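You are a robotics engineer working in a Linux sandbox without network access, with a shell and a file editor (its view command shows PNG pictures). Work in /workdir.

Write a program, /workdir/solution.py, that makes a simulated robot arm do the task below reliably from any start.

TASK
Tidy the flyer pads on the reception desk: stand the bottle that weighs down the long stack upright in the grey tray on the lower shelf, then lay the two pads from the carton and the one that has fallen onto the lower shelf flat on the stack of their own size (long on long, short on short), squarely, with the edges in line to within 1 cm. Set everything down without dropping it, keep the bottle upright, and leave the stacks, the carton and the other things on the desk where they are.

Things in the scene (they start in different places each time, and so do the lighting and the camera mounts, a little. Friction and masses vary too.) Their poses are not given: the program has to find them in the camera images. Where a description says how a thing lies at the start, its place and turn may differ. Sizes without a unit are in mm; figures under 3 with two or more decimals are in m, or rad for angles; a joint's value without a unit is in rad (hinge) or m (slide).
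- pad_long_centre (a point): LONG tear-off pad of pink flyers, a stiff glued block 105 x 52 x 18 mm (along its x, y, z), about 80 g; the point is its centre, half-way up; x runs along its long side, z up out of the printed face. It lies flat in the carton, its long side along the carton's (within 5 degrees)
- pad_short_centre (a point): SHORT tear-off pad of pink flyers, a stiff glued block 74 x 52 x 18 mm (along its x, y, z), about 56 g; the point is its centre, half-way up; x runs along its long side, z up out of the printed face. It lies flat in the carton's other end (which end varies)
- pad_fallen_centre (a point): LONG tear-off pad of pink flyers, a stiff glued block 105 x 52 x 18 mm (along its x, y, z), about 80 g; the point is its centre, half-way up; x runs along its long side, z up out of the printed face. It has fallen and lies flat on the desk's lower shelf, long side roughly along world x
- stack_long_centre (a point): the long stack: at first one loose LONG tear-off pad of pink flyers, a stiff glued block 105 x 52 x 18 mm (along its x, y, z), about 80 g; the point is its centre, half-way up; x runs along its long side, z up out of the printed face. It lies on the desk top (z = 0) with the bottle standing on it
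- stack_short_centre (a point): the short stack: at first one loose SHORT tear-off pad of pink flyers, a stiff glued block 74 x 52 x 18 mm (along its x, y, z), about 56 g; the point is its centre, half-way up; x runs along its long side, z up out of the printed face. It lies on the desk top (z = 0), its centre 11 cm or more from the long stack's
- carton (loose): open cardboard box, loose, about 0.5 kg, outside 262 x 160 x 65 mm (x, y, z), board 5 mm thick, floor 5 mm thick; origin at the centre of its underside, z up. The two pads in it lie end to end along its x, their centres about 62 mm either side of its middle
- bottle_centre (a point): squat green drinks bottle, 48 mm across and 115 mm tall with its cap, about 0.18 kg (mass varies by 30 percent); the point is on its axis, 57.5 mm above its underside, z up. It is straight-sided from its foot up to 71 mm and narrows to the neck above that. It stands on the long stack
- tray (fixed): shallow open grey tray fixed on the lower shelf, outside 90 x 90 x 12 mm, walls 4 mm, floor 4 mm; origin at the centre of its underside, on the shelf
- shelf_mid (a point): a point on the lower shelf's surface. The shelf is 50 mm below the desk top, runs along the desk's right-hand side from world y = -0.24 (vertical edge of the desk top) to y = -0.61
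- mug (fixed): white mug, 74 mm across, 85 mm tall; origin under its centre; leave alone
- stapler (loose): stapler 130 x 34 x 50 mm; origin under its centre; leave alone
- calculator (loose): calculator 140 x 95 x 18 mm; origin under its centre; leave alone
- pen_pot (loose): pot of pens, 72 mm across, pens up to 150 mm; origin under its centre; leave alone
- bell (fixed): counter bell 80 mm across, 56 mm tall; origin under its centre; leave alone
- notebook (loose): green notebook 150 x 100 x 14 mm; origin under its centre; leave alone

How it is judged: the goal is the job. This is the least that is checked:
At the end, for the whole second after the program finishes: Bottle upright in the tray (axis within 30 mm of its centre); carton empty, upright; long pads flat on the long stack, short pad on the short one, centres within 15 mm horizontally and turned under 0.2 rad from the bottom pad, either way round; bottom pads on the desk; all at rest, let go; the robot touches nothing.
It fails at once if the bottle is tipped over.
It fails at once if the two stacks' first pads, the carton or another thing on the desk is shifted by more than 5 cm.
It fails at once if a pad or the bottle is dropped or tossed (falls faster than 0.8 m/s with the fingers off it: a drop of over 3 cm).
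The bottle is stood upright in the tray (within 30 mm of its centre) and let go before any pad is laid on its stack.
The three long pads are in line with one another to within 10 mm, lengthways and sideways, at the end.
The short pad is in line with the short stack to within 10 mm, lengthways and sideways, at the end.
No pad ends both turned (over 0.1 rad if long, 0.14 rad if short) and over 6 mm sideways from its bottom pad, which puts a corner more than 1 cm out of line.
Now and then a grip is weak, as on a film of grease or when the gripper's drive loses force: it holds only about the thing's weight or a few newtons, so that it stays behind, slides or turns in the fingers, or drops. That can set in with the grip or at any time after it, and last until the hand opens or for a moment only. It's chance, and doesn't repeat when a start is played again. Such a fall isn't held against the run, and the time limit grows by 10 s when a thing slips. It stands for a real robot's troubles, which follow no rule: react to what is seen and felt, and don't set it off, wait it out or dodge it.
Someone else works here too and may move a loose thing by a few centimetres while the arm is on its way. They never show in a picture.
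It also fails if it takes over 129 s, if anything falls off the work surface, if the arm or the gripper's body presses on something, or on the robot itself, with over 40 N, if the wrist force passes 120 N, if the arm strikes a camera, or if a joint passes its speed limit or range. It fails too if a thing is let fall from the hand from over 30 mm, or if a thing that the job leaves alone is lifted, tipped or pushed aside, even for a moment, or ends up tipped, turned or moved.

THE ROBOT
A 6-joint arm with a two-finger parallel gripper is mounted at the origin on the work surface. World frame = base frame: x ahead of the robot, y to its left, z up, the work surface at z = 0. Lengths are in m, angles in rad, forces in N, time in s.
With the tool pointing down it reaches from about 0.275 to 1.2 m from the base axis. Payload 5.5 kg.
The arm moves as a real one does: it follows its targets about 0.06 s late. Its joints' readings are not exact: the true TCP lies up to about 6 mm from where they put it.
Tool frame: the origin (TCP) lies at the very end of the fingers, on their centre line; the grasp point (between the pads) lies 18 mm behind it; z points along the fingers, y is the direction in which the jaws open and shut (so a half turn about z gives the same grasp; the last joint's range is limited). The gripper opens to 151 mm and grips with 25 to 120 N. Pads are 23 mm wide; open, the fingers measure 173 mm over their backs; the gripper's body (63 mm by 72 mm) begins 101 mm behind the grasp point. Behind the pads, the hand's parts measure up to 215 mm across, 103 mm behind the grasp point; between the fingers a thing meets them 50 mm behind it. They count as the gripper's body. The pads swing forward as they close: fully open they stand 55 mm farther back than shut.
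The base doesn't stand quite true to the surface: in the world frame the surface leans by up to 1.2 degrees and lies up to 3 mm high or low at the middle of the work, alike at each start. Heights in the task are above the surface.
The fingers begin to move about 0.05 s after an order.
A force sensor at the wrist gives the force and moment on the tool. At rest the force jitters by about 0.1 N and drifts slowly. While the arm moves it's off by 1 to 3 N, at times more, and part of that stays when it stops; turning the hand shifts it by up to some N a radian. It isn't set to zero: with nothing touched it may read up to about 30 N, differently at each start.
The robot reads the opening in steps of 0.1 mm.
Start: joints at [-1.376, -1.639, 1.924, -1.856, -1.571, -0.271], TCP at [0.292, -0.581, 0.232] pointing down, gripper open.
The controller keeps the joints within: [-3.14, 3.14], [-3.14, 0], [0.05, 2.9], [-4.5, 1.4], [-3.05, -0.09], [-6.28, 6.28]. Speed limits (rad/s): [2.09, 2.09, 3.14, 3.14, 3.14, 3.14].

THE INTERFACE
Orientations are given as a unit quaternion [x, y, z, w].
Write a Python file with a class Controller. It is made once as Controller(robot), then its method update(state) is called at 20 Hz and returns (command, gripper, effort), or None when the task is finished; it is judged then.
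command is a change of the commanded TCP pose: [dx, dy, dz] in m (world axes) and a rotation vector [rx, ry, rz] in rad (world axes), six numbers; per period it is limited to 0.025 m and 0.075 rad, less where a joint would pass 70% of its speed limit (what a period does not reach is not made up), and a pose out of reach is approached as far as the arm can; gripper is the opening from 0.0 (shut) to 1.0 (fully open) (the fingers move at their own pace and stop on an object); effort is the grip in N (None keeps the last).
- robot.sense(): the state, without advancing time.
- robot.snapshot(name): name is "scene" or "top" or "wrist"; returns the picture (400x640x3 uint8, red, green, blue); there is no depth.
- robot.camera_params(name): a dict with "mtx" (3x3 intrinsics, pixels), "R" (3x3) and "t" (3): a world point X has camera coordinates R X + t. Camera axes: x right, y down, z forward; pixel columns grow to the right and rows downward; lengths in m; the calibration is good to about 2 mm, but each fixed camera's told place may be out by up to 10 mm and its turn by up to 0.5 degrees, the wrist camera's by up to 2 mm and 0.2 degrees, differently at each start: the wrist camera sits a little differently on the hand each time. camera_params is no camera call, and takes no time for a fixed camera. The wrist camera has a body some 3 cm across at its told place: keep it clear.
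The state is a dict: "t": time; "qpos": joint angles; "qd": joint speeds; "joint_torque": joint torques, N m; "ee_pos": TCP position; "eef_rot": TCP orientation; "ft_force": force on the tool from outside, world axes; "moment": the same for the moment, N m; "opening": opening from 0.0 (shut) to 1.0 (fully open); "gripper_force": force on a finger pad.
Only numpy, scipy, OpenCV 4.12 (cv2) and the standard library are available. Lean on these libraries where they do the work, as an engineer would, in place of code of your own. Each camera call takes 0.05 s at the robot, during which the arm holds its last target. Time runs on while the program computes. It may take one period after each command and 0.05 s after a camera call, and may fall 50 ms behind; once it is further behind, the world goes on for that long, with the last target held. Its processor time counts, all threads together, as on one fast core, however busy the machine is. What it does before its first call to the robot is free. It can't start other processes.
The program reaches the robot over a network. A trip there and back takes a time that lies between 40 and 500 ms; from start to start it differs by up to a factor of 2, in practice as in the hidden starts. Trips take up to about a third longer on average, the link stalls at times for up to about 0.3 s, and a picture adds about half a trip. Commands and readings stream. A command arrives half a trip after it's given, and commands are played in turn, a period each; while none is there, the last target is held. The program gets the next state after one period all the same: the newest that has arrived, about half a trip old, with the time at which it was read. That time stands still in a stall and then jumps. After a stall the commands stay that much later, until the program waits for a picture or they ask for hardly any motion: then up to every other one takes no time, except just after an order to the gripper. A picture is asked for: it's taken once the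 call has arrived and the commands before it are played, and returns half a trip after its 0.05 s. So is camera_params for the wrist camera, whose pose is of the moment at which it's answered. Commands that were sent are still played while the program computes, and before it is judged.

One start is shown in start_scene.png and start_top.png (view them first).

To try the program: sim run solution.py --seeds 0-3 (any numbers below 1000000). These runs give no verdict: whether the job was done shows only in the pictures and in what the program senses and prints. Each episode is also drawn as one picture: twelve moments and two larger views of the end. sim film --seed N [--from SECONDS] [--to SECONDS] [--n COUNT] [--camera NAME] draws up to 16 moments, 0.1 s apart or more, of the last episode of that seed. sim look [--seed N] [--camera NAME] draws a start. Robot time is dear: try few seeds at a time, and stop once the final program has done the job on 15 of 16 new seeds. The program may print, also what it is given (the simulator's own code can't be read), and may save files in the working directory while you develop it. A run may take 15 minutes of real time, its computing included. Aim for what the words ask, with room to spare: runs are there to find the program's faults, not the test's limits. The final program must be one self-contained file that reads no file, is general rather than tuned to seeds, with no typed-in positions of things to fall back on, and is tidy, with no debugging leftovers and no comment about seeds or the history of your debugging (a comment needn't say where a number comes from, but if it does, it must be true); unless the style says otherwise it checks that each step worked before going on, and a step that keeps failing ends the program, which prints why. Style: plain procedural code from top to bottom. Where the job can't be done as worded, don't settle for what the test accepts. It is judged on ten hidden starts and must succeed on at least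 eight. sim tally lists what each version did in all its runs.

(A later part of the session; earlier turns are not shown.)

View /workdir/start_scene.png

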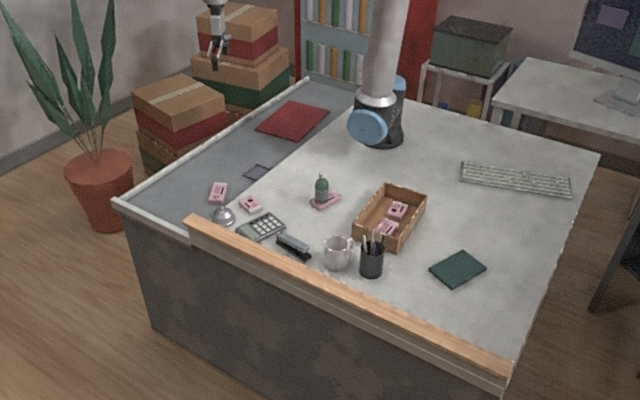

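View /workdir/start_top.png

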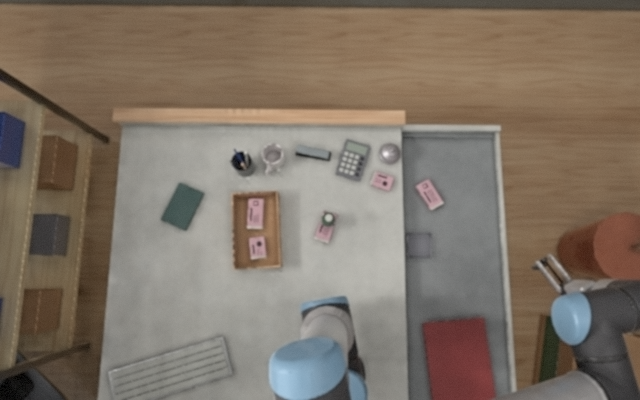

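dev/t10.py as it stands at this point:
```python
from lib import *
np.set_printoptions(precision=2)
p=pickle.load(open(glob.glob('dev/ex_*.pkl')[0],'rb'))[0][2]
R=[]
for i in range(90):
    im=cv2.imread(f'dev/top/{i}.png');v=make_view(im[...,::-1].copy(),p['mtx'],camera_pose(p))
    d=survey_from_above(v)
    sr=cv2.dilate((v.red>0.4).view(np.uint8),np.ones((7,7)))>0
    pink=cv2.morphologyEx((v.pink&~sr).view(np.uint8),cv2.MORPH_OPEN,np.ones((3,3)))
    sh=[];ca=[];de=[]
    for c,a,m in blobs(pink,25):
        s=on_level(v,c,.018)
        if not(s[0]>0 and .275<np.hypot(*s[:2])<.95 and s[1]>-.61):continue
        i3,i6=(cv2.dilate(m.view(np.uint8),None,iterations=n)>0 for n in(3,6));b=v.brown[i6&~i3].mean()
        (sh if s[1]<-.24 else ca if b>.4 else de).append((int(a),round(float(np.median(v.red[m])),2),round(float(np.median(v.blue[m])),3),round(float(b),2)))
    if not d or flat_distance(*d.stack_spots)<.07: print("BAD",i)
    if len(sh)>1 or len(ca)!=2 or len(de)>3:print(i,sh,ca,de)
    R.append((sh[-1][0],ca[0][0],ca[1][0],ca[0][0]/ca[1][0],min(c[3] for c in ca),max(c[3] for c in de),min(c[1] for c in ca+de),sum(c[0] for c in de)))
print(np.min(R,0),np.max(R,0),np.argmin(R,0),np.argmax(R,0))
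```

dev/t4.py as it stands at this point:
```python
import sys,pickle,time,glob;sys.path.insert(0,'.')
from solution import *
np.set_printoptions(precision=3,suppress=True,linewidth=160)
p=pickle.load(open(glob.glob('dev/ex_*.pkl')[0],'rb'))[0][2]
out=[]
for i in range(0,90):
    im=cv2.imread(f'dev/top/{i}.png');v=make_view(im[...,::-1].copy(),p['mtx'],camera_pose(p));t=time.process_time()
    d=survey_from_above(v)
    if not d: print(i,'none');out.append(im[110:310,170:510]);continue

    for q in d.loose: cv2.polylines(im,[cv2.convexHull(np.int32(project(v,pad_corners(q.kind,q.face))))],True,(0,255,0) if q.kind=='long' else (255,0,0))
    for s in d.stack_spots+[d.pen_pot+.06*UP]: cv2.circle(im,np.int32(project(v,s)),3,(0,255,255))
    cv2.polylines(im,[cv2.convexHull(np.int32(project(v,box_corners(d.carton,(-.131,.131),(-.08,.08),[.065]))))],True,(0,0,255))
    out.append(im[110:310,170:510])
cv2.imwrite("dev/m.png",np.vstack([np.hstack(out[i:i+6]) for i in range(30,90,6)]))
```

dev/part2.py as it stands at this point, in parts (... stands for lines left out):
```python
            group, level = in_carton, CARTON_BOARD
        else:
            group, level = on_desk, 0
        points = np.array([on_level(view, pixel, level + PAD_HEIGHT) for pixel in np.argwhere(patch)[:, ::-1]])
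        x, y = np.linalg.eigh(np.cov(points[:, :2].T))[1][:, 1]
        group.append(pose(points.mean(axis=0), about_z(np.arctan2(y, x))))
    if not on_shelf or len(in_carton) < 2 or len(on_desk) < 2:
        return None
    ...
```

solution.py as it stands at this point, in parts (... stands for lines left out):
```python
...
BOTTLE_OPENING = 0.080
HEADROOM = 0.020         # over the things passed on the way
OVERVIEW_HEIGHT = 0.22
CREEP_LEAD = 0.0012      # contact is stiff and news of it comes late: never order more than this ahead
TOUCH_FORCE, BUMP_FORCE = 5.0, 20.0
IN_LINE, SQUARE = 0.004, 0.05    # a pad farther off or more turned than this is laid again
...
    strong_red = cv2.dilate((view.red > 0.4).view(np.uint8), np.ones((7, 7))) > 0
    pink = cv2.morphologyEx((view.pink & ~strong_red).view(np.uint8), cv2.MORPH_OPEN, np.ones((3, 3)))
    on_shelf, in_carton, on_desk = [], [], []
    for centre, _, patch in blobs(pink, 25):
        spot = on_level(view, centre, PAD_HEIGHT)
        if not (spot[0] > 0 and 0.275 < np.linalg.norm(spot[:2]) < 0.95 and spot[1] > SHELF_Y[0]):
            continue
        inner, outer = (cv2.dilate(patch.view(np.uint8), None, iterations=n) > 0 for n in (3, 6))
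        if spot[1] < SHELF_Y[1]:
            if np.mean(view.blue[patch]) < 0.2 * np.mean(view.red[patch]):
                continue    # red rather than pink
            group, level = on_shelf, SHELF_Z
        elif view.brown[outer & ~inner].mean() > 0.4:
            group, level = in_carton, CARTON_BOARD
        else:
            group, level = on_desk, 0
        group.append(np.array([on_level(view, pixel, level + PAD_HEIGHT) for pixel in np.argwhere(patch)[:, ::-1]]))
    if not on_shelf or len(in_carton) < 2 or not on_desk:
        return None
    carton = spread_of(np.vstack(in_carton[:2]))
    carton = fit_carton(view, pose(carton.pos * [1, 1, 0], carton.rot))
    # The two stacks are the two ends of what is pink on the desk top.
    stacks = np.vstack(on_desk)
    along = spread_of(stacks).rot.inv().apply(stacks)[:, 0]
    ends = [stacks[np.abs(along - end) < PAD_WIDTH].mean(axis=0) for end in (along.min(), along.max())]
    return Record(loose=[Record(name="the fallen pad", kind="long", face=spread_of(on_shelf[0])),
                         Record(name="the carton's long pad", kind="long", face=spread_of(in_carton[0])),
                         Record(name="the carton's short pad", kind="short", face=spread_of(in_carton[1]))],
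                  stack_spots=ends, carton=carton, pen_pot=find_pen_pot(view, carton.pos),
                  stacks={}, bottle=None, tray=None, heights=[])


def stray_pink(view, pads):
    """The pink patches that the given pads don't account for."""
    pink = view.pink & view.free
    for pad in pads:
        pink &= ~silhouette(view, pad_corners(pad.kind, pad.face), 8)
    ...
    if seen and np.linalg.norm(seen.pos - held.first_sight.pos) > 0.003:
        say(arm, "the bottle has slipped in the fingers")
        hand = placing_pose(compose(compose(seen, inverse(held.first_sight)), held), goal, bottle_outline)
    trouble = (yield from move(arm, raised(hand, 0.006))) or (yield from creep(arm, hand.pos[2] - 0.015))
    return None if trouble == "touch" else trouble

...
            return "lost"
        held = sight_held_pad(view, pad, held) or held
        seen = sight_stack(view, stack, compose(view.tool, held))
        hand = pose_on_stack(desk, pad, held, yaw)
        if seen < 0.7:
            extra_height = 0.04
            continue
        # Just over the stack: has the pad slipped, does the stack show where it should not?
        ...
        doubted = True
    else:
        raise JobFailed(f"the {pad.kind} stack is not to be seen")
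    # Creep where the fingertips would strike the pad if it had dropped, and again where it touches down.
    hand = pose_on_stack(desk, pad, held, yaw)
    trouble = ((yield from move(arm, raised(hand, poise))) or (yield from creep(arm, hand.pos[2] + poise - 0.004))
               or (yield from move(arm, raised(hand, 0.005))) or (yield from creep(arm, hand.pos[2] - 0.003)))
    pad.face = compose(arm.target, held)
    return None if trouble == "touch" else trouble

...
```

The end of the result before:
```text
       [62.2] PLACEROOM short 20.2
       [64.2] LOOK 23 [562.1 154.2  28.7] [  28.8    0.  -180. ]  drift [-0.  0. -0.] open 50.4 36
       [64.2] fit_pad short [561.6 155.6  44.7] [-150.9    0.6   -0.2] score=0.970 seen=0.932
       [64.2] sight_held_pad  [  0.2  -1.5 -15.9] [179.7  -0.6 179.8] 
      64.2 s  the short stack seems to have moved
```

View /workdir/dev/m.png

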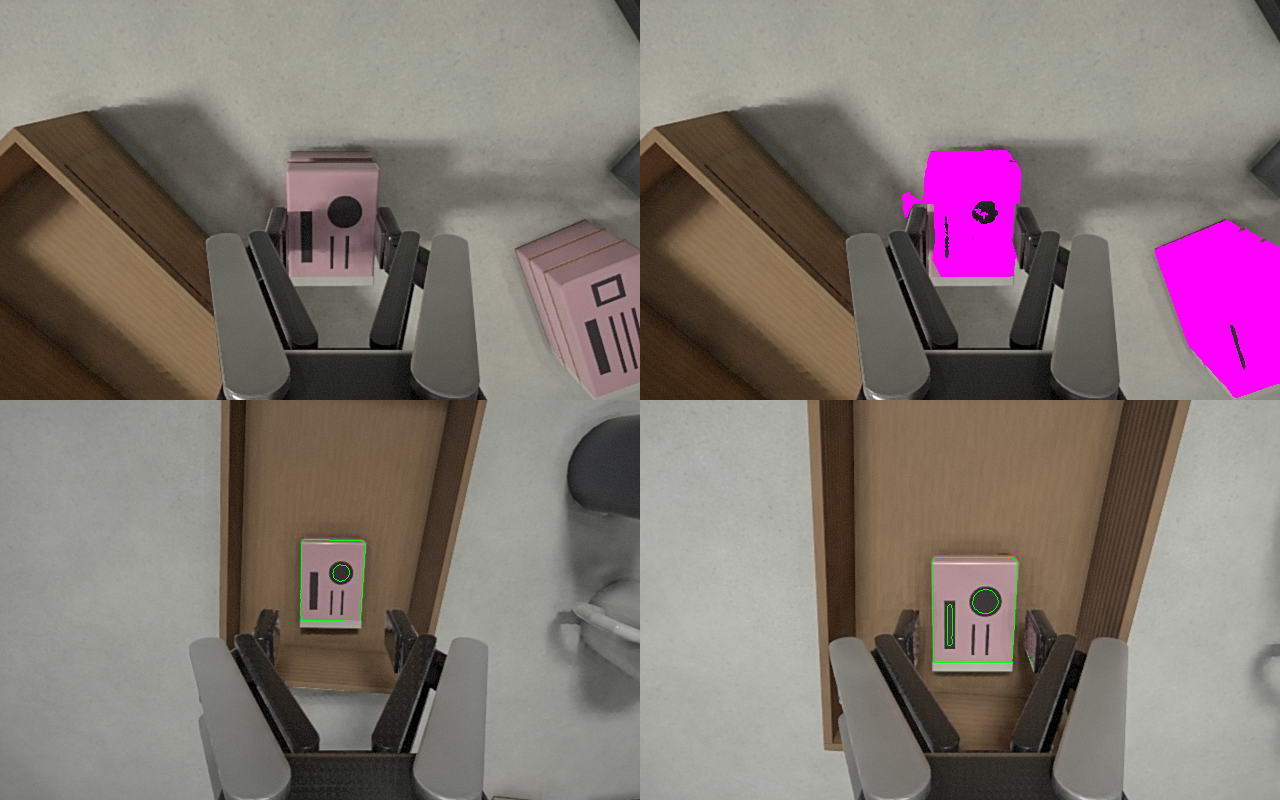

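```bash
cd /workdir; python3 - <<'E'
exec(open('/workdir/dev/ed.py').read())
rep('''    """The pink patches that the given pads don't account for."""
    pink = view.pink & view.free''','''    """The pink patches that the given pads don't account for, leaving out their pale glow on the desk."""
    pink = view.pink & view.free & (view.red > 0.12)''')
rep('''            if np.mean(view.blue[patch]) < 0.2 * np.mean(view.red[patch]):
                continue    # red rather than pink
''','')
rep("    for centre, _, patch in blobs(pink, 25):\n","    for centre, _, patch in blobs(pink, 50):\n")
rep('''        group.append(np.array([on_level(view, pixel, level + PAD_HEIGHT) for pixel in np.argwhere(patch)[:, ::-1]]))
''','''        points = np.array([on_level(view, pixel, level + PAD_HEIGHT) for pixel in np.argwhere(patch)[:, ::-1]])
        group.append(Record(points=points, blue=view.blue[patch].sum()))
''')
rep("np.vstack(in_carton[:2])","np.vstack([patch.points for patch in in_carton[:2]])")
rep("np.vstack(on_desk)","np.vstack([patch.points for patch in on_desk])")
rep("    carton = spread_of(","    fallen = max(on_shelf, key=lambda patch: patch.blue)    # pink has blue in it, the red folder hardly any\n    carton = spread_of(")
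rep("spread_of(on_shelf[0])","spread_of(fallen.points)")
rep("spread_of(in_carton[0])","spread_of(in_carton[0].points)")
rep("spread_of(in_carton[1])","spread_of(in_carton[1].points)")
between("    # Creep where the fingertips","    pad.face = compose(arm.target, held)",'''    hand = pose_on_stack(desk, pad, held, yaw)
    trouble = (yield from move(arm, raised(hand, poise))) or (yield from creep(arm, hand.pos[2] - 0.004))
''')
rep("CREEP_LEAD = 0.0012","CREEP_LEAD = 0.0015")
rep("raised(hand, 0.006))) or","raised(hand, 0.009))) or")
save()
E
python3 dev/t10.py | grep BAD; python3 dev/t4.py; awk 'length>120{print FILENAME": "FNR}' solution.py; cat solution.py | head -520
```

```bash
cd /workdir; sed -n '521,620p;800,1120p' solution.py
```

```text
solution.py: 306
"""Tidy the flyer pads: bottle into the tray, then each loose pad onto the stack of its size.

The top camera gives a rough plan of the desk. Every grasp and every placing is measured with the
wrist camera, so that the errors of the joints and of the camera's mount mostly cancel. The job is
a generator that yields one command per period; it starts at tidy_desk(), near the end of the file.
Lengths are in metres. A pad's pose is that of the centre of its printed face, a bottle's that of
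the centre of its foot.
"""
from functools import partial
from itertools import product
from types import SimpleNamespace as Record

import cv2
import numpy as np
from scipy.ndimage import map_coordinates
from scipy.optimize import least_squares, minimize
from scipy.spatial.transform import Rotation

cv2.setNumThreads(1)

# The things.
PAD_LENGTH = {"long": 0.105, "short": 0.074}
PAD_WIDTH, PAD_HEIGHT = 0.052, 0.018
CARTON_SIZE, CARTON_BOARD = (0.262, 0.160, 0.065), 0.005
TRAY_SIDE, TRAY_HEIGHT, TRAY_BOARD = 0.090, 0.012, 0.004
SHELF_Z, SHELF_Y = -0.050, (-0.61, -0.24)
BOTTLE_RADIUS, BOTTLE_HEIGHT = 0.024, 0.115
MUG_HEIGHT, PENS_HEIGHT = 0.085, 0.150
# The bottle's outline above its label, and its cap's, as (height, radius).
BOTTLE_GREEN = ((0.0535, 0.0234), (0.071, 0.023), (0.100, 0.010))
BOTTLE_CAP = ((0.1015, 0.012), (0.115, 0.012))
# The print on the pads in mm, x towards the glued end: bars (x0, x1, y0, y1) and discs (x, y, r).
PRINT_BARS = {
    "long": ((-16.8, 33.2, 10, 12), (-16.8, 33.2, 3, 5), (-16.8, 33.2, -4, -2),
             (-19.5, 27.5, -18.5, -11.5), (-45.3, -27.7, 5.8, 8.8), (-45.3, -27.7, -8.8, -5.8),
             (-45.3, -42.3, -8.8, 8.8), (-30.7, -27.7, -8.8, 8.8)),
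    "short": ((3, 25, 8, 10), (3, 25, -1, 1), (-13, 20.5, -18.5, -11.5)),
}
PRINT_DISCS = {"long": (), "short": ((-12, 7.4, 9.8),)}

# The hand. Each finger swings on a link; its parts are given as (start behind the fingertip,
# thickness outside the gripping face, half width).
FULL_OPENING, FINGER_LINK = 0.151, 0.080
FINGER_PARTS = ((0.0, 0.011, 0.012), (0.040, 0.019, 0.013), (0.060, 0.032, 0.021))

# How the job is done.
GRIP_FORCE = 35.0
SQUEEZE = 0.012          # the fingers are ordered this much narrower than what they hold
JAW_GAP = 0.006          # room between each finger and a pad before gripping and after letting go
TIP_HEIGHT = 0.007       # fingertips above the underside of a pad
BOTTLE_GRIP = 0.053      # TCP above the bottle's foot: on the straight part, the cap clear of the hand
BOTTLE_OPENING = 0.080
HEADROOM = 0.020         # over the things passed on the way
OVERVIEW_HEIGHT = 0.22
CREEP_LEAD = 0.0015      # contact is stiff and news of it comes late: never order more than this ahead
TOUCH_FORCE, BUMP_FORCE = 5.0, 20.0
IN_LINE, SQUARE = 0.004, 0.05    # a pad farther off or more turned than this is laid again
TRIES = 4
PERIOD = 0.05

UP = np.array([0.0, 0.0, 1.0])
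POINT_DOWN = Rotation.from_euler("x", np.pi)


class JobFailed(Exception):
    """A step could not be done; the message says why."""


# ---------------------------------------------------------------- geometry

def about_z(angle):
    return Rotation.from_euler("z", angle)


def yaw_of(rot):
    x, y, _ = rot.apply([1, 0, 0])
    return np.arctan2(y, x)


def tilt_of(rot):
    """Angle between a frame's z axis and the vertical."""
    return np.arccos(min(1.0, abs(rot.apply(UP)[2])))


def pose(pos, rot=Rotation.identity()):
    return Record(pos=np.array(pos, float), rot=rot)


def compose(a, b):
    return pose(a.pos + a.rot.apply(b.pos), a.rot * b.rot)


def inverse(a):
    return pose(-a.rot.inv().apply(a.pos), a.rot.inv())


def flat_distance(a, b):
    return np.linalg.norm(a[:2] - b[:2])


def turn_between(a, b):
    return (a.rot * b.rot.inv()).magnitude()


def spread_of(points):
    """A level frame at the middle of some points, with x the way they spread most."""
    x, y = np.linalg.eigh(np.cov(points[:, :2].T))[1][:, 1]
    return pose(points.mean(axis=0), about_z(np.arctan2(y, x)))


def box_corners(frame, xs, ys, zs):
    return frame.pos + frame.rot.apply(list(product(xs, ys, zs)))


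def pad_corners(kind, face):
    x, y = PAD_LENGTH[kind] / 2, PAD_WIDTH / 2
    return box_corners(face, (-x, x), (-y, y), (-PAD_HEIGHT, 0))


def bottle_outline(foot):
    """Points whose convex hull is the bottle."""
    angles = np.linspace(0, 2 * np.pi, 16, endpoint=False)
    rings = ((0, BOTTLE_RADIUS),) + BOTTLE_GREEN + BOTTLE_CAP
    return foot.pos + foot.rot.apply([(r * np.cos(a), r * np.sin(a), z) for z, r in rings for a in angles])


def tip_setback(opening):
    """How far the fingertips stand behind the TCP."""
    return FINGER_LINK - np.sqrt(FINGER_LINK ** 2 - (opening / 2) ** 2)


# ---------------------------------------------------------------- pictures

def make_view(image, mtx, camera):
    """A picture with its camera's pose, its brightness and its colours against the grey of the desk."""
    smooth = np.log(cv2.GaussianBlur(image.astype(np.float32), (0, 0), 0.8) + 4)
    red, blue = smooth[..., 0] - smooth[..., 1], smooth[..., 2] - smooth[..., 1]
    grey = np.hypot(red, blue) < 0.15
    red, blue = red - np.median(red[grey][::7]), blue - np.median(blue[grey][::7])
    return Record(mtx=mtx, camera=camera, to_camera=camera.rot.inv().as_matrix(), red=red, blue=blue,
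                  image=image,
                  light=np.log(cv2.cvtColor(image, cv2.COLOR_RGB2GRAY).astype(np.float32) + 4),
                  pink=(red > 0.075) & (red < 0.5) & (blue > -0.02),
                  brown=(red > 0.08) & (blue < -0.09),
                  free=np.ones(red.shape, bool))


def project(view, points):
    pixels = (points - view.camera.pos) @ (view.mtx @ view.to_camera).T
    return pixels[..., :2] / pixels[..., 2:]


def rays(view, pixels):
    return np.c_[pixels, np.ones(len(pixels))] @ np.linalg.inv(view.mtx @ view.to_camera).T


def on_level(view, pixel, z):
    """The point at height z that a pixel shows."""
    ray = rays(view, [pixel])[0]
    return view.camera.pos + ray * (z - view.camera.pos[2]) / ray[2]


def silhouette(view, points, grow=0):
    """Mask of the convex hull of some points, grown by so many pixels."""
    hull = cv2.convexHull(np.round(project(view, points) * 16).astype(np.int32))
    mask = cv2.fillConvexPoly(np.zeros(view.free.shape, np.uint8), hull, 1, shift=4)
    if grow:
        cv2.polylines(mask, [hull], True, 1, 2 * grow, shift=4)
    return mask > 0


def hand_mask(view, tool, opening):
    """Where the hand is in the wrist picture."""
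    back = tip_setback(opening)
    mask = silhouette(view, box_corners(tool, (-0.018, 0.018), (-0.036, 0.036), (-0.16, -0.123)), 2)
    for side in (-1, 1):
        face = opening / 2
        finger = box_corners(tool, (-0.012, 0.012), (side * face, side * (face + 0.011)), (-back - 0.04, -back))
        joints = [box_corners(tool, (-width, width), (side * (face + inner), side * (face + outer)), [-back - z])
                  for width, inner, outer, z in ((0.013, 0.005, 0.019, 0.043), (0.021, 0.012, 0.032, 0.065))]
        root = box_corners(tool, (-0.018, 0.018), (side * 0.009, side * 0.042), [-0.123])
        mask |= silhouette(view, finger, 1) | silhouette(view, np.vstack(joints + [root]), 2)
    return mask


def rectify(view, layer, frame, half_size, step):
    """Resample a picture layer on the xy plane of a frame: x along the columns, y along the rows."""
    nx, ny = np.round(np.broadcast_to(half_size, 2) / step).astype(int)
    axes = frame.rot.as_matrix()[:, :2] * step
    corner = frame.pos - axes @ [nx, ny] - view.camera.pos
    warp = view.mtx @ view.to_camera @ np.c_[axes, corner]
    return cv2.warpPerspective(layer, warp, (2 * nx + 1, 2 * ny + 1),
                               flags=cv2.INTER_LINEAR | cv2.WARP_INVERSE_MAP)


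def weighted_blur(values, weight, sigma):
    return cv2.GaussianBlur(values * weight, (0, 0), sigma) / (cv2.GaussianBlur(weight, (0, 0), sigma) + 1e-4)


def blobs(mask, least_area):
    """(centre pixel, area, mask) of each large enough patch, the largest first."""
    count, labels, stats, centres = cv2.connectedComponentsWithStats(mask.astype(np.uint8))
    order = sorted(range(1, count), key=lambda i: -stats[i, cv2.CC_STAT_AREA])
    return [(centres[i], stats[i, cv2.CC_STAT_AREA], labels == i)
            for i in order if stats[i, cv2.CC_STAT_AREA] >= least_area]


# ---------------------------------------------------------------- finding pads

def draw_print(kind):
    """The middle of a pad's face at 1 mm per pixel (paper 1, ink 0), and each pixel's place on the pad."""
    nx, ny, fine = int(PAD_LENGTH[kind] * 500) - 4, 23, 9
    x, y = np.meshgrid(*[(np.arange((2 * n + 1) * fine) + 0.5) / fine - n - 0.5 for n in (nx, ny)])
    paper = np.ones(x.shape, np.float32)
    for x0, x1, y0, y1 in PRINT_BARS[kind]:
        paper[(x > x0) & (x < x1) & (y > y0) & (y < y1)] = 0
    for x0, y0, radius in PRINT_DISCS[kind]:
        paper[np.hypot(x - x0, y - y0) < radius] = 0
    x, y = np.meshgrid(np.arange(-nx, nx + 1), np.arange(-ny, ny + 1))
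    return cv2.resize(paper, x.shape[::-1], interpolation=cv2.INTER_AREA), np.dstack([x, y, 0 * x]) / 1000


PRINTS = {kind: draw_print(kind) for kind in PAD_LENGTH}


def fit_pad(view, kind, guess, free, flat):
    """Refine a pad's pose by matching its print. The result has a score and the share of the face seen.

    The tilt stays as guessed if the pad is known to lie flat, or is too much hidden to tell.
    """
    paper, places = PRINTS[kind]
    face = pose(guess.pos, guess.rot)

    def shifted(change):
        return pose(face.pos + change[:3] / 1000, Rotation.from_rotvec(change[3:] / 50) * face.rot)

    def sample(layer, at):
        pixels = project(view, at.pos + places @ at.rot.as_matrix().T)
        return map_coordinates(layer, [pixels[..., 1], pixels[..., 0]], order=1, output=float)

    def detail(values):
        values = (weighted_blur(values, weight, sigma) - weighted_blur(values, weight, 5)) * weight
        return values.ravel() / (np.linalg.norm(values) + 1e-9)

    def mismatch(change):
        return np.r_[detail(sample(view.light, shifted(change))) - wanted, stiffness * restraint * change]

    for sigma, stiffness in ((2.0, 0.004), (0.8, 0.001)):
        weight = (sample(free.view(np.uint8), face) > 0.99).astype(float)
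        wanted = detail(paper.astype(float))
        restraint = np.array([1, 1, 1, 200, 200, 1] if flat or weight.mean() < 0.7 else 1)
        result = least_squares(mismatch, np.zeros(6), method="lm", x_scale=1.0, ftol=1e-3, max_nfev=70)
        face = shifted(result.x)
    face.score, face.seen = 1 - np.sum(result.fun[:-6] ** 2) / 2, weight.mean()
    return face


def find_pads(view, kind, plane, radius, free, flat=False, turns=np.radians(np.arange(0, 360, 5))):
    """Yield, best match first, the pads of a kind that lie near a frame's xy plane and origin."""
    step = 0.002
    paper = cv2.GaussianBlur(PRINTS[kind][0], (0, 0), 1.5)[1::2, ::2]
    paper = paper - cv2.GaussianBlur(paper, (0, 0), 3.5)
    rows, columns = paper.shape
    half = radius + PAD_LENGTH[kind] / 2
    padlike = free & (cv2.morphologyEx((view.pink & free).view(np.uint8), cv2.MORPH_CLOSE, np.ones((41, 41))) > 0)
    weight = rectify(view, padlike.astype(np.float32), plane, half, step)
    light = rectify(view, cv2.GaussianBlur(view.light, (0, 0), 1.0), plane, half, step)
    layers = np.dstack([(light - weighted_blur(light, weight, 3.5)) * weight, weight])
    middle = len(light) // 2
    peaks = []
    for turn in turns:
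        spin = cv2.getRotationMatrix2D((middle, middle), np.degrees(turn), 1)
        light, cover = cv2.split(cv2.warpAffine(layers, spin, light.shape))
        match = cv2.matchTemplate(light, paper, cv2.TM_CCORR)
        energy, cover = [cv2.boxFilter(a, -1, (columns, rows), anchor=(0, 0), normalize=False)
                         [:match.shape[0], :match.shape[1]] for a in (light ** 2, cover)]
        match *= (cover > 0.3 * paper.size) / np.sqrt(np.maximum(energy, 1) * np.sum(paper ** 2))
        for row, column in np.argwhere((match > 0.35) & (match == cv2.dilate(match, np.ones((15, 15))))):
            offset = [(column + columns // 2 - middle) * step, (row + rows // 2 - middle) * step, 0]
            peaks.append((match[row, column], compose(plane, pose(about_z(turn).apply(offset), about_z(turn)))))
    found, tried = [], []
    for _, guess in sorted(peaks, key=lambda peak: -peak[0]):
        if any(np.linalg.norm(guess.pos - face.pos) < 0.04 for face in found) or any(
                np.linalg.norm(guess.pos - old.pos) < 0.008 and turn_between(guess, old) < 0.3
                for old in tried):
            continue
        tried.append(guess)
        face = fit_pad(view, kind, guess, padlike, flat)
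        foreign = rectify(view, (free & ~padlike).view(np.uint8), face, (PAD_LENGTH[kind] * 0.45, 0.023), step).mean()
        least_score = 0.85 if face.seen > 0.7 and tilt_of(face.rot) < 0.15 else 0.92
        if face.score > least_score and face.seen > 0.25 and foreign < 0.25:
            found.append(face)
            yield face
        if len(tried) - len(found) == 2:
            return


# ---------------------------------------------------------------- finding the other things

def sharp_edge(view, patch):
    """The edge pixels of a roughly known patch: half-way between the colours just inside and just outside."""
    x, y, width, height = cv2.boundingRect(cv2.dilate(patch.view(np.uint8), None, iterations=8))
    window = np.s_[y:y + height, x:x + width]
    colour, patch = view.image[window].astype(np.float32), patch[window].astype(np.uint8)
    core, near, far = cv2.erode(patch, None), *(cv2.dilate(patch, None, iterations=n) for n in (3, 5))
    inside, outside = (weighted_blur(colour, np.dstack([zone] * 3).astype(np.float32), 4) for zone in (core, far - near))
    alike = np.sum((colour - (inside + outside) / 2) * (inside - outside), axis=2) > 0
    patch = cv2.morphologyEx(core | near & alike, cv2.MORPH_OPEN, np.ones((5, 5)))
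    contours = cv2.findContours(patch, cv2.RETR_LIST, cv2.CHAIN_APPROX_NONE, offset=(x, y))[0]
    edge = np.vstack([contour[:, 0] for contour in contours if len(contour) > 25] + [np.zeros((0, 2), int)])
    in_the_open = cv2.erode(view.free.view(np.uint8), np.ones((5, 5)), borderValue=0)
    return edge[in_the_open[edge[:, 1], edge[:, 0]] > 0]


def fit_bottle(view, edge, guess, slack):
    """Fit the bottle to the edge pixels of its green part. The result has a misfit in pixels.

    slack: how far its position (3 lengths) and its lean (1 angle) are expected to differ from the guess.
    """
    sight = rays(view, edge)
    shoulder = guess.pos + guess.rot.apply([0, 0, BOTTLE_GREEN[1][0]])

    def placed(change):
        lean = Rotation.from_rotvec([change[3], change[4], 0])
        return pose(shoulder + change[:3] + lean.apply(guess.pos - shoulder), lean * guess.rot)

    def outside(foot, profile):
        heights, radii = np.transpose(profile)
        z = np.union1d(heights, np.linspace(heights[0], heights[-1], 12))
        eye, ray = foot.rot.inv().apply(view.camera.pos - foot.pos), foot.rot.inv().apply(sight)
        points = eye[:2] + (ray[:, :2] / ray[:, 2:])[:, None] * (z - eye[2])[:, None]
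        return np.min(np.linalg.norm(points, axis=2) - np.interp(z, heights, radii), axis=1)

    def misfit(change):
        foot = placed(change)
        distance = np.maximum(outside(foot, BOTTLE_GREEN), -outside(foot, BOTTLE_CAP))
        pixels = distance * view.mtx[0, 0] / np.linalg.norm(shoulder + change[:3] - view.camera.pos)
        return np.r_[np.arcsinh(pixels + 0.5), 2.5 * change / np.r_[slack, slack[-1]]]

    centre, _ = cv2.minEnclosingCircle(edge.astype(np.float32))
    start = np.r_[on_level(view, centre, shoulder[2] - 0.008)[:2] - shoulder[:2], 0, 0, 0]
    result = least_squares(misfit, start, x_scale=[1e-3] * 3 + [0.03] * 2, ftol=1e-4, max_nfev=25)
    foot = placed(result.x)
    foot.misfit = np.percentile(np.abs(np.sinh(result.fun[:-5])), 70)
    return foot


def find_bottle(view, guess, slack):
    """The best fit of the bottle to a green patch. Glare can pale the green, so several shades are tried."""
    greenness = -view.red - 0.5 * view.blue
    expected = project(view, guess.pos + guess.rot.apply([0, 0, BOTTLE_GREEN[1][0]]))
    fits = []
    for least in (0.09, 0.06, 0.14):
        green = cv2.morphologyEx(((greenness > least) & view.free).view(np.uint8), cv2.MORPH_OPEN, np.ones((3, 3)))
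        patches = [(centre, patch) for centre, area, patch in blobs(green, 400)
                   if area < 9000 and np.percentile(greenness[patch], 75) > 0.12]
        for _, patch in sorted(patches, key=lambda item: np.linalg.norm(item[0] - expected))[:2]:
            edge = sharp_edge(view, patch)
            if len(edge) > 60:
                foot = fit_bottle(view, edge, guess, slack)
                if foot.misfit < 1.8 and abs(foot.pos[2] - guess.pos[2]) < 0.09:
                    fits.append(foot)
        if any(foot.misfit < 1.2 for foot in fits):
            break
    return min(fits, key=lambda foot: foot.misfit, default=None)


def find_tray(view, centre, radius):
    """The tray's rim, near a point and at its height: the square on the shelf with an edge along each side."""
    step, half, plane = 0.0015, radius + TRAY_SIDE * 0.7, pose(centre)
    grey = (np.hypot(view.red, view.blue) < 0.13) & view.free
    usable = cv2.erode(rectify(view, cv2.erode(grey.astype(np.float32), np.ones((9, 9))), plane, half, step), None)
    light = rectify(view, cv2.GaussianBlur(view.light, (0, 0), 0.8), plane, half, step)
    slopes = np.dstack([cv2.Sobel(light, -1, 1, 0) * usable, cv2.Sobel(light, -1, 0, 1) * usable]) / 8
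    middle, reach = len(light) // 2, round((TRAY_SIDE - TRAY_BOARD) / 2 / step)
    y, x = (np.indices(light.shape) - middle) * step
    allowed = (np.hypot(x, y) < radius) & (centre[1] + y < SHELF_Y[1] - TRAY_SIDE / 3)
    best_score, best = 0.02, None
    for turn in np.radians(np.arange(0, 90, 3)):
        spin = cv2.getRotationMatrix2D((middle, middle), np.degrees(turn), 1)
        turned = cv2.warpAffine(slopes, spin, light.shape)
        sides = []
        for axis, size in ((1, (1, 2 * reach - 8)), (0, (2 * reach - 8, 1))):
            across = turned @ spin[1 - axis, :2].astype(np.float32)
            line = cv2.GaussianBlur(np.minimum(np.abs(cv2.blur(across, size)), 0.08), (0, 0), 2)
            sides += [np.roll(line, reach, axis), np.roll(line, -reach, axis)]
        where = cv2.warpAffine(allowed.view(np.uint8), spin, light.shape, flags=cv2.INTER_NEAREST)
        _, score, _, (column, row) = cv2.minMaxLoc(np.prod(sides, axis=0), where)
        if score > best_score ** 4:
            best_score = score ** 0.25
            best = pose(centre + about_z(turn).apply([x[row, column], y[row, column], 0]), about_z(turn))
    return best


def fit_carton(view, guess):
    """The carton's pose: the one whose silhouette covers most brown and least grey."""
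    vote = np.where(view.brown, 1, np.where(view.pink, 0, -1)) * view.free
    x, y, z = CARTON_SIZE

    def placed(change):
        return pose(guess.pos + [change[0] / 1000, change[1] / 1000, 0], about_z(change[2] / 100) * guess.rot)

    def cost(change):
        corners = box_corners(placed(change), (-x / 2, x / 2), (-y / 2, y / 2), (0, z))
        return np.linalg.norm(change) * 5 - vote[silhouette(view, corners)].sum()

    simplex = np.vstack([np.zeros(3), 12 * np.eye(3)])
    return placed(minimize(cost, np.zeros(3), method="Nelder-Mead",
                           options=dict(initial_simplex=simplex, xatol=0.5, fatol=50, maxfev=120)).x)


def survey_from_above(view):
    """A rough plan of the desk from the top camera, or None if not all the pads show."""
    strong_red = cv2.dilate((view.red > 0.4).view(np.uint8), np.ones((7, 7))) > 0
    pink = cv2.morphologyEx((view.pink & ~strong_red).view(np.uint8), cv2.MORPH_OPEN, np.ones((3, 3)))
    on_shelf, in_carton, on_desk = [], [], []
    for centre, _, patch in blobs(pink, 50):
        spot = on_level(view, centre, PAD_HEIGHT)
        if not (spot[0] > 0 and 0.275 < np.linalg.norm(spot[:2]) < 0.95 and spot[1] > SHELF_Y[0]):
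            continue
        inner, outer = (cv2.dilate(patch.view(np.uint8), None, iterations=n) > 0 for n in (3, 6))
        if spot[1] < SHELF_Y[1]:
            group, level = on_shelf, SHELF_Z
        elif view.brown[outer & ~inner].mean() > 0.4:
            group, level = in_carton, CARTON_BOARD
        else:
            group, level = on_desk, 0
        points = np.array([on_level(view, pixel, level + PAD_HEIGHT) for pixel in np.argwhere(patch)[:, ::-1]])
        group.append(Record(points=points, blue=view.blue[patch].sum()))
    if not on_shelf or len(in_carton) < 2 or not on_desk:
        return None
    fallen = max(on_shelf, key=lambda patch: patch.blue)    # pink has blue in it, the red folder hardly any
    carton = spread_of(np.vstack([patch.points for patch in in_carton[:2]]))
    carton = fit_carton(view, pose(carton.pos * [1, 1, 0], carton.rot))
    # The two stacks are the two ends of what is pink on the desk top.
    stacks = np.vstack([patch.points for patch in on_desk])
    along = spread_of(stacks).rot.inv().apply(stacks)[:, 0]
    ends = [stacks[np.abs(along - end) < PAD_WIDTH].mean(axis=0) for end in (along.min(), along.max())]
    return Record(loose=[Record(name="the fallen pad", kind="long", face=spread_of(fallen.points)),
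                         Record(name="the carton's long pad", kind="long", face=spread_of(in_carton[0].points)),
                         Record(name="the carton's short pad", kind="short", face=spread_of(in_carton[1].points))],
                  stack_spots=ends, carton=carton, pen_pot=find_pen_pot(view, carton.pos),
                  stacks={}, bottle=None, tray=None, heights=[])


def find_pen_pot(view, near):
    """The pen pot is the darkest spot that is neither green nor brown, and the only thing taller than the mug."""
    step, half = 0.004, 0.42
    plane = pose(near + 0.06 * UP)
    darkness = rectify(view, np.exp(-view.light) * (np.abs(view.red) < 0.09), plane, half, step)
    x, y = plane.pos[:2, None, None] - half + np.indices(darkness.shape)[::-1] * step
    reach = np.hypot(x, y)
    column, row = cv2.minMaxLoc(cv2.GaussianBlur(darkness, (0, 0), 5) * ((reach > 0.4) & (y > SHELF_Y[1])))[3]
    return np.array([x[row, column], y[row, column], 0])


# ---------------------------------------------------------------- what is known of the desk

def all_pads(desk):
    return desk.loose + [pad for stack in desk.stacks.values() for pad in stack]


def other_pads(desk, pad):
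    return [other for other in all_pads(desk) if other is not pad]


def note_height(desk, face, nominal):
    desk.heights.append((face.pos[0], face.pos[1], face.pos[2] - nominal))


def surface_error(desk, point):
    """How much higher than stated the furniture stands here: a plane through the pads measured so far."""
    samples = np.reshape(desk.heights, (-1, 3))
    rows = np.c_[np.ones(len(samples)), samples[:, :2] - point[:2]]
    prior = np.diag([0.1, 0.12, 0.12])
    return np.linalg.lstsq(np.vstack([rows, prior]), np.r_[samples[:, 2], 0, 0, 0], rcond=None)[0][0]


def floor_under(point):
    return SHELF_Z if point[1] < SHELF_Y[1] else 0.0


def clear_height(desk, start, end):
    """The height that clears everything along a straight way."""
    tall = [(desk.pen_pot, PENS_HEIGHT)]
    if not desk.stacks:
        tall += [(spot, PAD_HEIGHT + BOTTLE_HEIGHT) for spot in desk.stack_spots]
    if desk.bottle:
        tall.append((desk.bottle.pos, desk.bottle.pos[2] + BOTTLE_HEIGHT))
    way = np.linspace(start[:2], end[:2], 30)
    passed = [top for spot, top in tall if np.linalg.norm(way - spot[:2], axis=1).min() < 0.14]
    return max(passed + [MUG_HEIGHT]) + HEADROOM


def obstacles(desk, pad):
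    """What the fingers must miss when they take a pad, as boxes (frame of the top's centre, half sizes)."""
    x, y, z = np.array(CARTON_SIZE) / [2, 2, 1]
    board = CARTON_BOARD / 2
    floor = pad_corners(pad.kind, levelled(pad.face))[:, 2].min()
    boxes = [(pose(floor * UP), (2, 2)),
             (desk.tray, (TRAY_SIDE / 2,) * 2),
             (raised(desk.bottle, BOTTLE_HEIGHT), (BOTTLE_RADIUS,) * 2)]
    if floor < SHELF_Z / 2:
        boxes.append((pose([0.5, SHELF_Y[1] + 1, 0]), (1, 1)))
    for side in (-1, 1):
        boxes.append((compose(desk.carton, pose([side * (x - board), 0, z])), (board, y)))
        boxes.append((compose(desk.carton, pose([0, side * (y - board), z])), (x, board)))
    return boxes + [(other.face, (PAD_LENGTH[other.kind] / 2, PAD_WIDTH / 2)) for other in other_pads(desk, pad)]


def clearance(hand, width, boxes):
    """The least distance between some boxes and the fingers, ready to grip a width; negative if they overlap."""
    points = [(x, side * (width / 2 + JAW_GAP + y), -tip_setback(width) - start)
              for start, thickness, half_width in FINGER_PARTS for side in (-1, 1)
              for x in np.linspace(-half_width, half_width, 7) for y in np.linspace(0, thickness, 7)]
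    points = hand.pos + hand.rot.apply(points)
    least = 1.0
    for frame, half in boxes:
        local = frame.rot.inv().apply(points - frame.pos)
        least = min(least, np.c_[np.abs(local[:, :2]) - half, local[:, 2]].max(axis=1).min())
```

```text
    return least


def levelled(frame, limit=0.1):
    """The frame set level if its tilt is no more than measuring gives for a thing that stands flat."""
    return pose(frame.pos, about_z(yaw_of(frame.rot))) if tilt_of(frame.rot) < limit else frame


def either_way(rot, yaw):
    """Of a rotation and its half turn about its own z, the one nearer a yaw."""
    both = [rot, rot * about_z(np.pi)]
    return min(both, key=lambda one: abs(yaw_of(one) - yaw))


def plan_grasp(desk, pad, yaw):
    """The grasp with room for the fingers: across the middle if it can be, else off it, else by the ends."""
    face, boxes = levelled(pad.face), obstacles(desk, pad)
    length, best = PAD_LENGTH[pad.kind], None
    for turn, width, span, handicap in ((0, PAD_WIDTH, length, 0), (np.pi / 2, length, PAD_WIDTH, 0.008)):
        frame = compose(face, pose([0, 0, TIP_HEIGHT - PAD_HEIGHT - tip_setback(width)], about_z(turn)))
        rot = either_way(frame.rot * POINT_DOWN, yaw)
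        for shift in product(np.array([0, -0.12, 0.12, -0.24, 0.24]) * span, (0, -0.002, 0.002), (0, 0.003)):
            hand = pose(frame.pos + frame.rot.apply(shift), rot)
            room = clearance(hand, width, boxes)
            fault = max(0, 0.004 - room) + np.abs(shift) @ [0.15, 0.5, 0.5] + handicap
            if not best or fault < best.fault:
                best = Record(hand=hand, in_pad=compose(inverse(face), hand), width=width, room=room, fault=fault)
            if fault == 0:
                return best
    return best


def placing_pose(held, goal, outline):
    """The hand's pose that brings a held thing to a level goal, with the hand leaning no more than is safe.

    held: the thing in the tool frame; outline: a function giving its outermost points for a pose.
    """
    rot = goal.rot * held.rot.inv()
    upright = about_z(yaw_of(rot)) * POINT_DOWN
    lean = (rot * upright.inv()).as_rotvec()
    angle = np.linalg.norm(lean)
    if angle < 0.07:
        return pose(goal.pos - upright.apply(held.pos), upright)
    rot = Rotation.from_rotvec(lean * min(1, 0.45 / angle)) * upright
    hand = pose(goal.pos - rot.apply(held.pos), rot)
    return raised(hand, outline(goal)[:, 2].min() - outline(compose(hand, held))[:, 2].min())


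def raised(frame, height):
    return pose(frame.pos + height * UP, frame.rot)


def pointing_down(point, z, yaw):
    return pose([point[0], point[1], z], about_z(yaw) * POINT_DOWN)


def sight_pad(view, desk, pad, planes, radius):
    """Look for a pad near some planes and update its pose, taking care not to mistake another for it."""
    others = [other.face for other in other_pads(desk, pad) if other.kind == pad.kind]
    for plane in planes:
        for face in find_pads(view, pad.kind, plane, radius, view.free):
            if not any(flat_distance(face.pos, other.pos) < 0.02 and face.pos[2] < other.pos[2] + PAD_HEIGHT / 2
                       for other in others):
                pad.face = face
                return True
    return False


def sight_held_pad(view, pad, held):
    """The pad's pose in the tool frame, allowing for its having slid or turned in the fingers."""
    expected = compose(view.tool, held)
    for pitch in (0, 0.35, -0.35, 0.7, -0.7, 1.05, -1.05):
        swing = Rotation.from_rotvec(view.tool.rot.apply([0, pitch, 0]))
        for face in find_pads(view, pad.kind, pose(expected.pos, swing * expected.rot), 0.025, view.free, turns=[0]):
            if np.linalg.norm(face.pos - view.tool.pos) < 0.045 and face.pos[2] > view.tool.pos[2] - 0.015:
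                return compose(inverse(view.tool), face)
    return None


def stray_pink(view, pads):
    """The pink patches that the given pads don't account for, leaving out their pale glow on the desk."""
    pink = view.pink & view.free & (view.red > 0.12)
    for pad in pads:
        pink &= ~silhouette(view, pad_corners(pad.kind, pad.face), 8)
    return blobs(cv2.morphologyEx(pink.view(np.uint8), cv2.MORPH_OPEN, np.ones((5, 5))), 150)


# ---------------------------------------------------------------- moving

def opening_of(arm):
    return arm.state["opening"] * FULL_OPENING


def has_closed_on_nothing(arm):
    return opening_of(arm) < arm.jaws + 0.002


def has_lost_hold(arm):
    return arm.hold is not None and has_closed_on_nothing(arm)

def sight_pad_under_bottle(view, desk, foot):
    """Measure the long stack where it shows beside the bottle; a closer look corrects all heights."""
    bottom = desk.stacks["long"][0]
    free = view.free & ~silhouette(view, bottle_outline(foot), 4)
    face = next(find_pads(view, "long", bottom.face, 0.05, free, flat=True), None)
    if face and abs(face.pos[2] - bottom.face.pos[2]) < 0.012:
        bottom.face = face
        error = face.pos[2] - PAD_HEIGHT - surface_error(desk, face.pos)
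        desk.heights = [(x, y, z + error) for x, y, z in desk.heights]


def sight_standing_bottle(view, desk):
    """Update the pose of the bottle, which stands on the long stack, in the tray, or on the furniture."""
    foot = find_bottle(view, pose(desk.bottle.pos), (1, 1, 0.05, 0.1))
    if not foot or tilt_of(foot.rot) > 0.25:
        return False
    if flat_distance(foot.pos, desk.stacks["long"][0].face.pos) < 0.1:
        sight_pad_under_bottle(view, desk, foot)
    if flat_distance(foot.pos, desk.tray.pos) < TRAY_SIDE / 2:
        level = SHELF_Z + TRAY_BOARD
    elif any(flat_distance(foot.pos, pad.face.pos) < PAD_LENGTH[pad.kind] / 2 for pad in all_pads(desk)):
        level = floor_under(foot.pos) + PAD_HEIGHT
    else:
        level = floor_under(foot.pos)
    guess = pose([foot.pos[0], foot.pos[1], level + surface_error(desk, foot.pos)])
    foot = find_bottle(view, guess, (1, 1, 0.0002, 0.002))
    if foot:
        desk.bottle = pose(foot.pos)
    return foot is not None


def sight_held_bottle(view, held):
    """The bottle's pose in the tool frame; it can slide down and swing between the fingers."""
    foot = find_bottle(view, compose(view.tool, held), (0.001, 0.001, 0.02, 0.2))
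    return foot and compose(inverse(view.tool), foot)


def pick_up_bottle(arm, desk):
    """Grip the bottle and lift it a little. Returns its pose in the tool frame, or None if it isn't held well."""
    arm.jaws = BOTTLE_OPENING
    for height in (BOTTLE_HEIGHT + HEADROOM, BOTTLE_GRIP):
        aim = desk.bottle.pos
        if height == BOTTLE_GRIP:
            yield from move(arm, pointing_down(aim, arm.target.pos[2], 0))
        if (yield from travel(arm, desk, pointing_down(aim, aim[2] + height, 0))):
            return None
        if not sight_standing_bottle((yield from look(arm)), desk):
            yield from move(arm, pointing_down(aim, OVERVIEW_HEIGHT, 0))
            if not sight_standing_bottle((yield from look(arm)), desk):
                raise JobFailed("the bottle is not to be seen standing upright")
            return None
    if flat_distance(desk.bottle.pos, aim) > 0.012:
        return None
    hand = pointing_down(desk.bottle.pos, desk.bottle.pos[2] + BOTTLE_GRIP, 0)
    yield from move(arm, hand)
    held = compose(inverse(hand), desk.bottle)
    if (yield from grip(arm, 2 * BOTTLE_RADIUS)) and not (yield from move(arm, raised(hand, 0.012))):
        held.first_sight = seen = sight_held_bottle((yield from look(arm)), held)
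        if seen and grips_firmly(arm) and abs(seen.pos[2] - held.pos[2]) < 0.006 and tilt_of(seen.rot) < 0.1:
            return held
        yield from creep(arm, hand.pos[2])
    yield from let_go(arm, BOTTLE_OPENING)
    return None


def stand_bottle_in_tray(arm, desk, held):
    """Carry the held bottle to the tray and set it down. Returns None, or what went wrong."""
    goal = pose(np.r_[desk.tray.pos[:2], SHELF_Z + TRAY_BOARD + surface_error(desk, desk.tray.pos)])
    hand = placing_pose(held, goal, bottle_outline)
    desk.bottle = None
    trouble = yield from travel(arm, desk, raised(hand, 0.03), hang=BOTTLE_GRIP)
    if trouble:
        return trouble
    seen = sight_held_bottle((yield from look(arm)), held.first_sight)
    if has_lost_hold(arm):
        return "lost"
    if seen and np.linalg.norm(seen.pos - held.first_sight.pos) > 0.003:
        say(arm, "the bottle has slipped in the fingers")
        hand = placing_pose(compose(compose(seen, inverse(held.first_sight)), held), goal, bottle_outline)
    trouble = (yield from move(arm, raised(hand, 0.009))) or (yield from creep(arm, hand.pos[2] - 0.015))
    return None if trouble == "touch" else trouble


def move_bottle(arm, desk):
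    for _ in range(TRIES + 1):
        held = yield from pick_up_bottle(arm, desk)
        if not held:
            say(arm, "no good hold of the bottle")
            continue
        trouble = yield from stand_bottle_in_tray(arm, desk, held)
        if trouble:
            say(arm, f"trouble with the bottle: {trouble}")
        spot = arm.state["ee_pos"]
        desk.bottle = pose([spot[0], spot[1], floor_under(spot)])
        yield from release(arm, 2 * (BOTTLE_RADIUS + JAW_GAP) + 0.004, trouble)
        top = desk.bottle.pos[2] + BOTTLE_HEIGHT + HEADROOM
        yield from move(arm, raised(arm.target, max(0.01, top - arm.target.pos[2])))
        if sight_standing_bottle((yield from look(arm)), desk):
            off = np.abs(compose(inverse(desk.tray), desk.bottle).pos[:2]).max()
            if off < TRAY_SIDE / 2 - TRAY_BOARD - BOTTLE_RADIUS:
                say(arm, f"the bottle stands in the tray, {off * 1000:.0f} mm off its centre")
                return
    raise JobFailed("the bottle could not be stood in the tray")


# ---------------------------------------------------------------- the pads

def search_for_pad(arm, desk, pad):
    """Find a pad that isn't where it was, from higher up; it may lie aslant on something."""
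    spot, first_yaw = pad.face.pos, yaw_of(arm.target.rot)
    slants = Rotation.from_rotvec([(0, 0, 0), (0.4, 0, 0), (-0.4, 0, 0), (0, 0.4, 0), (0, -0.4, 0)])
    for yaw in (first_yaw, first_yaw - np.copysign(np.pi / 2, first_yaw)):
        yield from travel(arm, desk, pointing_down(spot, 0.18, yaw))
        yield from let_go(arm, FULL_OPENING)
        view = yield from look(arm)
        for centre, _, _ in stray_pink(view, other_pads(desk, pad))[:3]:
            point = on_level(view, centre, floor_under(on_level(view, centre, 0)) + 0.03)
            if sight_pad(view, desk, pad, [pose(point, slant) for slant in slants], 0.045):
                return
    raise JobFailed(f"{pad.name} is not to be seen lying face up")


def pick_up_pad(arm, desk, pad):
    """Grip a pad, after a look from above and one from just over it. Returns its pose in the tool frame, or None."""
    yaw = np.clip(yaw_of(either_way(desk.stacks[pad.kind][-1].face.rot, 0)), -1, 1)
    grasp, poised = plan_grasp(desk, pad, yaw), False
    for _ in range(2 * TRIES):
        arm.jaws = grasp.width + 2 * JAW_GAP
        aim = compose(grasp.hand, pose([0, 0, -PAD_HEIGHT]))
        if not poised:
            aim = pointing_down(pad.face.pos, clear_height(desk, aim.pos, aim.pos), yaw_of(aim.rot))
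        if (yield from travel(arm, desk, aim)):
            return None
        view = yield from look(arm)
        if not sight_pad(view, desk, pad, [levelled(pad.face)], 0.06):
            yield from search_for_pad(arm, desk, pad)
            grasp, poised = plan_grasp(desk, pad, yaw), False
            continue
        hand = compose(levelled(pad.face), grasp.in_pad)
        if poised and flat_distance(hand.pos, grasp.hand.pos) < 0.005 and turn_between(hand, grasp.hand) < 0.15:
            break
        if not poised and flat_distance(pad.face.pos, desk.carton.pos) < 0.22:
            desk.carton = fit_carton(view, desk.carton)
        grasp, poised = plan_grasp(desk, pad, np.clip(yaw_of(aim.rot), -1.4, 1.4)), pad.face.seen > 0.7
        if poised and (grasp.room < -0.006 or tilt_of(grasp.hand.rot) > 0.55):
            raise JobFailed(f"there is no room for the fingers beside {pad.name}")
    else:
        raise JobFailed(f"the hand could not be lined up with {pad.name}")
    if (yield from move(arm, hand)):
        return None
    if not (yield from grip(arm, grasp.width)):
        yield from let_go(arm, grasp.width + 2 * JAW_GAP)
        return None
    return compose(inverse(hand), pad.face)


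def sight_stack(view, stack, held_face):
    """Update a stack's pose from its top pad, seen past the held one. Returns the share of that pad seen."""
    top = stack[-1]
    free = view.free & ~silhouette(view, pad_corners(top.kind, held_face), 3)
    face = next(find_pads(view, top.kind, pose(top.face.pos), 0.06, free, flat=True), None)
    if not face or abs(face.pos[2] - top.face.pos[2]) > 0.015:
        return 0
    for depth, pad in enumerate(reversed(stack)):
        pad.face = raised(levelled(face), -depth * PAD_HEIGHT)
    return face.seen


def pose_on_stack(desk, pad, held, yaw):
    """The hand's pose that lays the held pad on its stack, of the two ways round the one nearer a yaw."""
    top = desk.stacks[pad.kind][-1].face
    hands = [placing_pose(held, compose(top, pose(PAD_HEIGHT * UP, about_z(turn))), partial(pad_corners, pad.kind))
             for turn in (0, np.pi)]
    return min(hands, key=lambda hand: abs(yaw_of(hand.rot) - yaw))


def lay_on_stack(arm, desk, pad, held):
    """Carry the held pad to its stack and set it down. Returns None, or what went wrong."""
    stack = desk.stacks[pad.kind]
    poise = PAD_HEIGHT - TIP_HEIGHT + 0.003    # the fingertips are then above where the pad's face will be
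    hand, extra_height, doubted = pose_on_stack(desk, pad, held, 0), 0, False
    for _ in range(TRIES):
        # The held pad hides what is under it, so the stack is measured from a little way back.
        front, _, hang = pad_corners(pad.kind, held).max(axis=0)
        yaw = yaw_of(hand.rot)
        spot = hand.pos - about_z(yaw).apply([front + 0.03, 0, 0])
        height = clear_height(desk, spot, hand.pos) + hang + extra_height
        trouble = yield from travel(arm, desk, pointing_down(spot, height, yaw), hang)
        if trouble:
            return trouble
        view = yield from look(arm)
        if has_lost_hold(arm):
            return "lost"
        held = sight_held_pad(view, pad, held) or held
        seen = sight_stack(view, stack, compose(view.tool, held))
        hand = pose_on_stack(desk, pad, held, yaw)
        if seen < 0.7:
            extra_height = 0.04
            continue
        # Just over the stack: has the pad slipped, does the stack show where it should not?
        trouble = yield from travel(arm, desk, raised(hand, poise), hang)
        if trouble:
            return trouble
        view = yield from look(arm)
        if has_lost_hold(arm):
            return "lost"
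        held = sight_held_pad(view, pad, held) or held
        pad.face = compose(view.tool, held)
        if doubted or all(flat_distance(on_level(view, centre, stack[-1].face.pos[2]), hand.pos) > 0.075
                          for centre, _, _ in stray_pink(view, all_pads(desk))):
            break
        say(arm, f"the {pad.kind} stack seems to have moved")
        doubted = True
    else:
        raise JobFailed(f"the {pad.kind} stack is not to be seen")
    hand = pose_on_stack(desk, pad, held, yaw)
    trouble = (yield from move(arm, raised(hand, poise))) or (yield from creep(arm, hand.pos[2] - 0.004))
    pad.face = compose(arm.target, held)
    return None if trouble == "touch" else trouble


def stack_pad(arm, desk, pad):
    stack = desk.stacks[pad.kind]
    for _ in range(TRIES + 1):
        held = yield from pick_up_pad(arm, desk, pad)
        if not held:
            say(arm, f"no good hold of {pad.name}")
            continue
        opening = arm.hold + 2 * JAW_GAP
        trouble = yield from lay_on_stack(arm, desk, pad, held)
        if trouble:
            say(arm, f"trouble with {pad.name}: {trouble}")
            spot = arm.state["ee_pos"]
            pad.face = pose([spot[0], spot[1], floor_under(spot) + PAD_HEIGHT], about_z(yaw_of(arm.target.rot)))
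        yield from release(arm, opening, trouble)
        if trouble:
            continue
        yield from move(arm, raised(arm.target, 0.06))
        if not sight_pad((yield from look(arm)), desk, pad, [levelled(pad.face, np.pi)], 0.04):
            continue
        offset = compose(inverse(stack[-1].face), pad.face)
        along, across, height = offset.pos - PAD_HEIGHT * UP
        turn = yaw_of(either_way(offset.rot, 0))
        say(arm, f"{pad.name} lies {along * 1000:.1f} mm along, {across * 1000:.1f} mm across "
                 f"and {turn:.3f} rad turned from the one below")
        if max(abs(along), abs(across)) < IN_LINE and abs(turn) < SQUARE and abs(height) < PAD_HEIGHT / 2:
            pad.face = levelled(pad.face, np.pi)
            desk.loose.remove(pad)
            stack.append(pad)
            return
    raise JobFailed(f"{pad.name} could not be laid in line")


# ---------------------------------------------------------------- the job

def tidy_desk(arm):
    wrist, top = arm.robot.camera_params("wrist"), arm.robot.camera_params("top")
    arm.mtx, arm.camera = np.array(wrist["mtx"]), compose(inverse(arm.target), camera_pose(wrist))
    for _ in range(TRIES):
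        desk = survey_from_above(make_view(arm.robot.snapshot("top"), np.array(top["mtx"]), camera_pose(top)))
        if desk:
            break
    else:
        raise JobFailed("the pads are not all to be seen from above")
    yield from survey_shelf(arm, desk)
    yield from survey_stacks(arm, desk)
    yield from move_bottle(arm, desk)
    for pad in list(desk.loose):
        yield from stack_pad(arm, desk, pad)
    yield from move(arm, raised(arm.target, 0.04))
    say(arm, "done")


class Controller:
    def __init__(self, robot):
        state = robot.sense()
        self.arm = Record(robot=robot, state=state, target=tool_pose(state), jaws=FULL_OPENING, hold=None,
                          free_force=np.array(state["ft_force"]))
        self.job = tidy_desk(self.arm)

    def update(self, state):
        self.arm.state = state
        try:
            return next(self.job, None)
        except JobFailed as reason:
            say(self.arm, f"stopped: {reason}")
            return None
```

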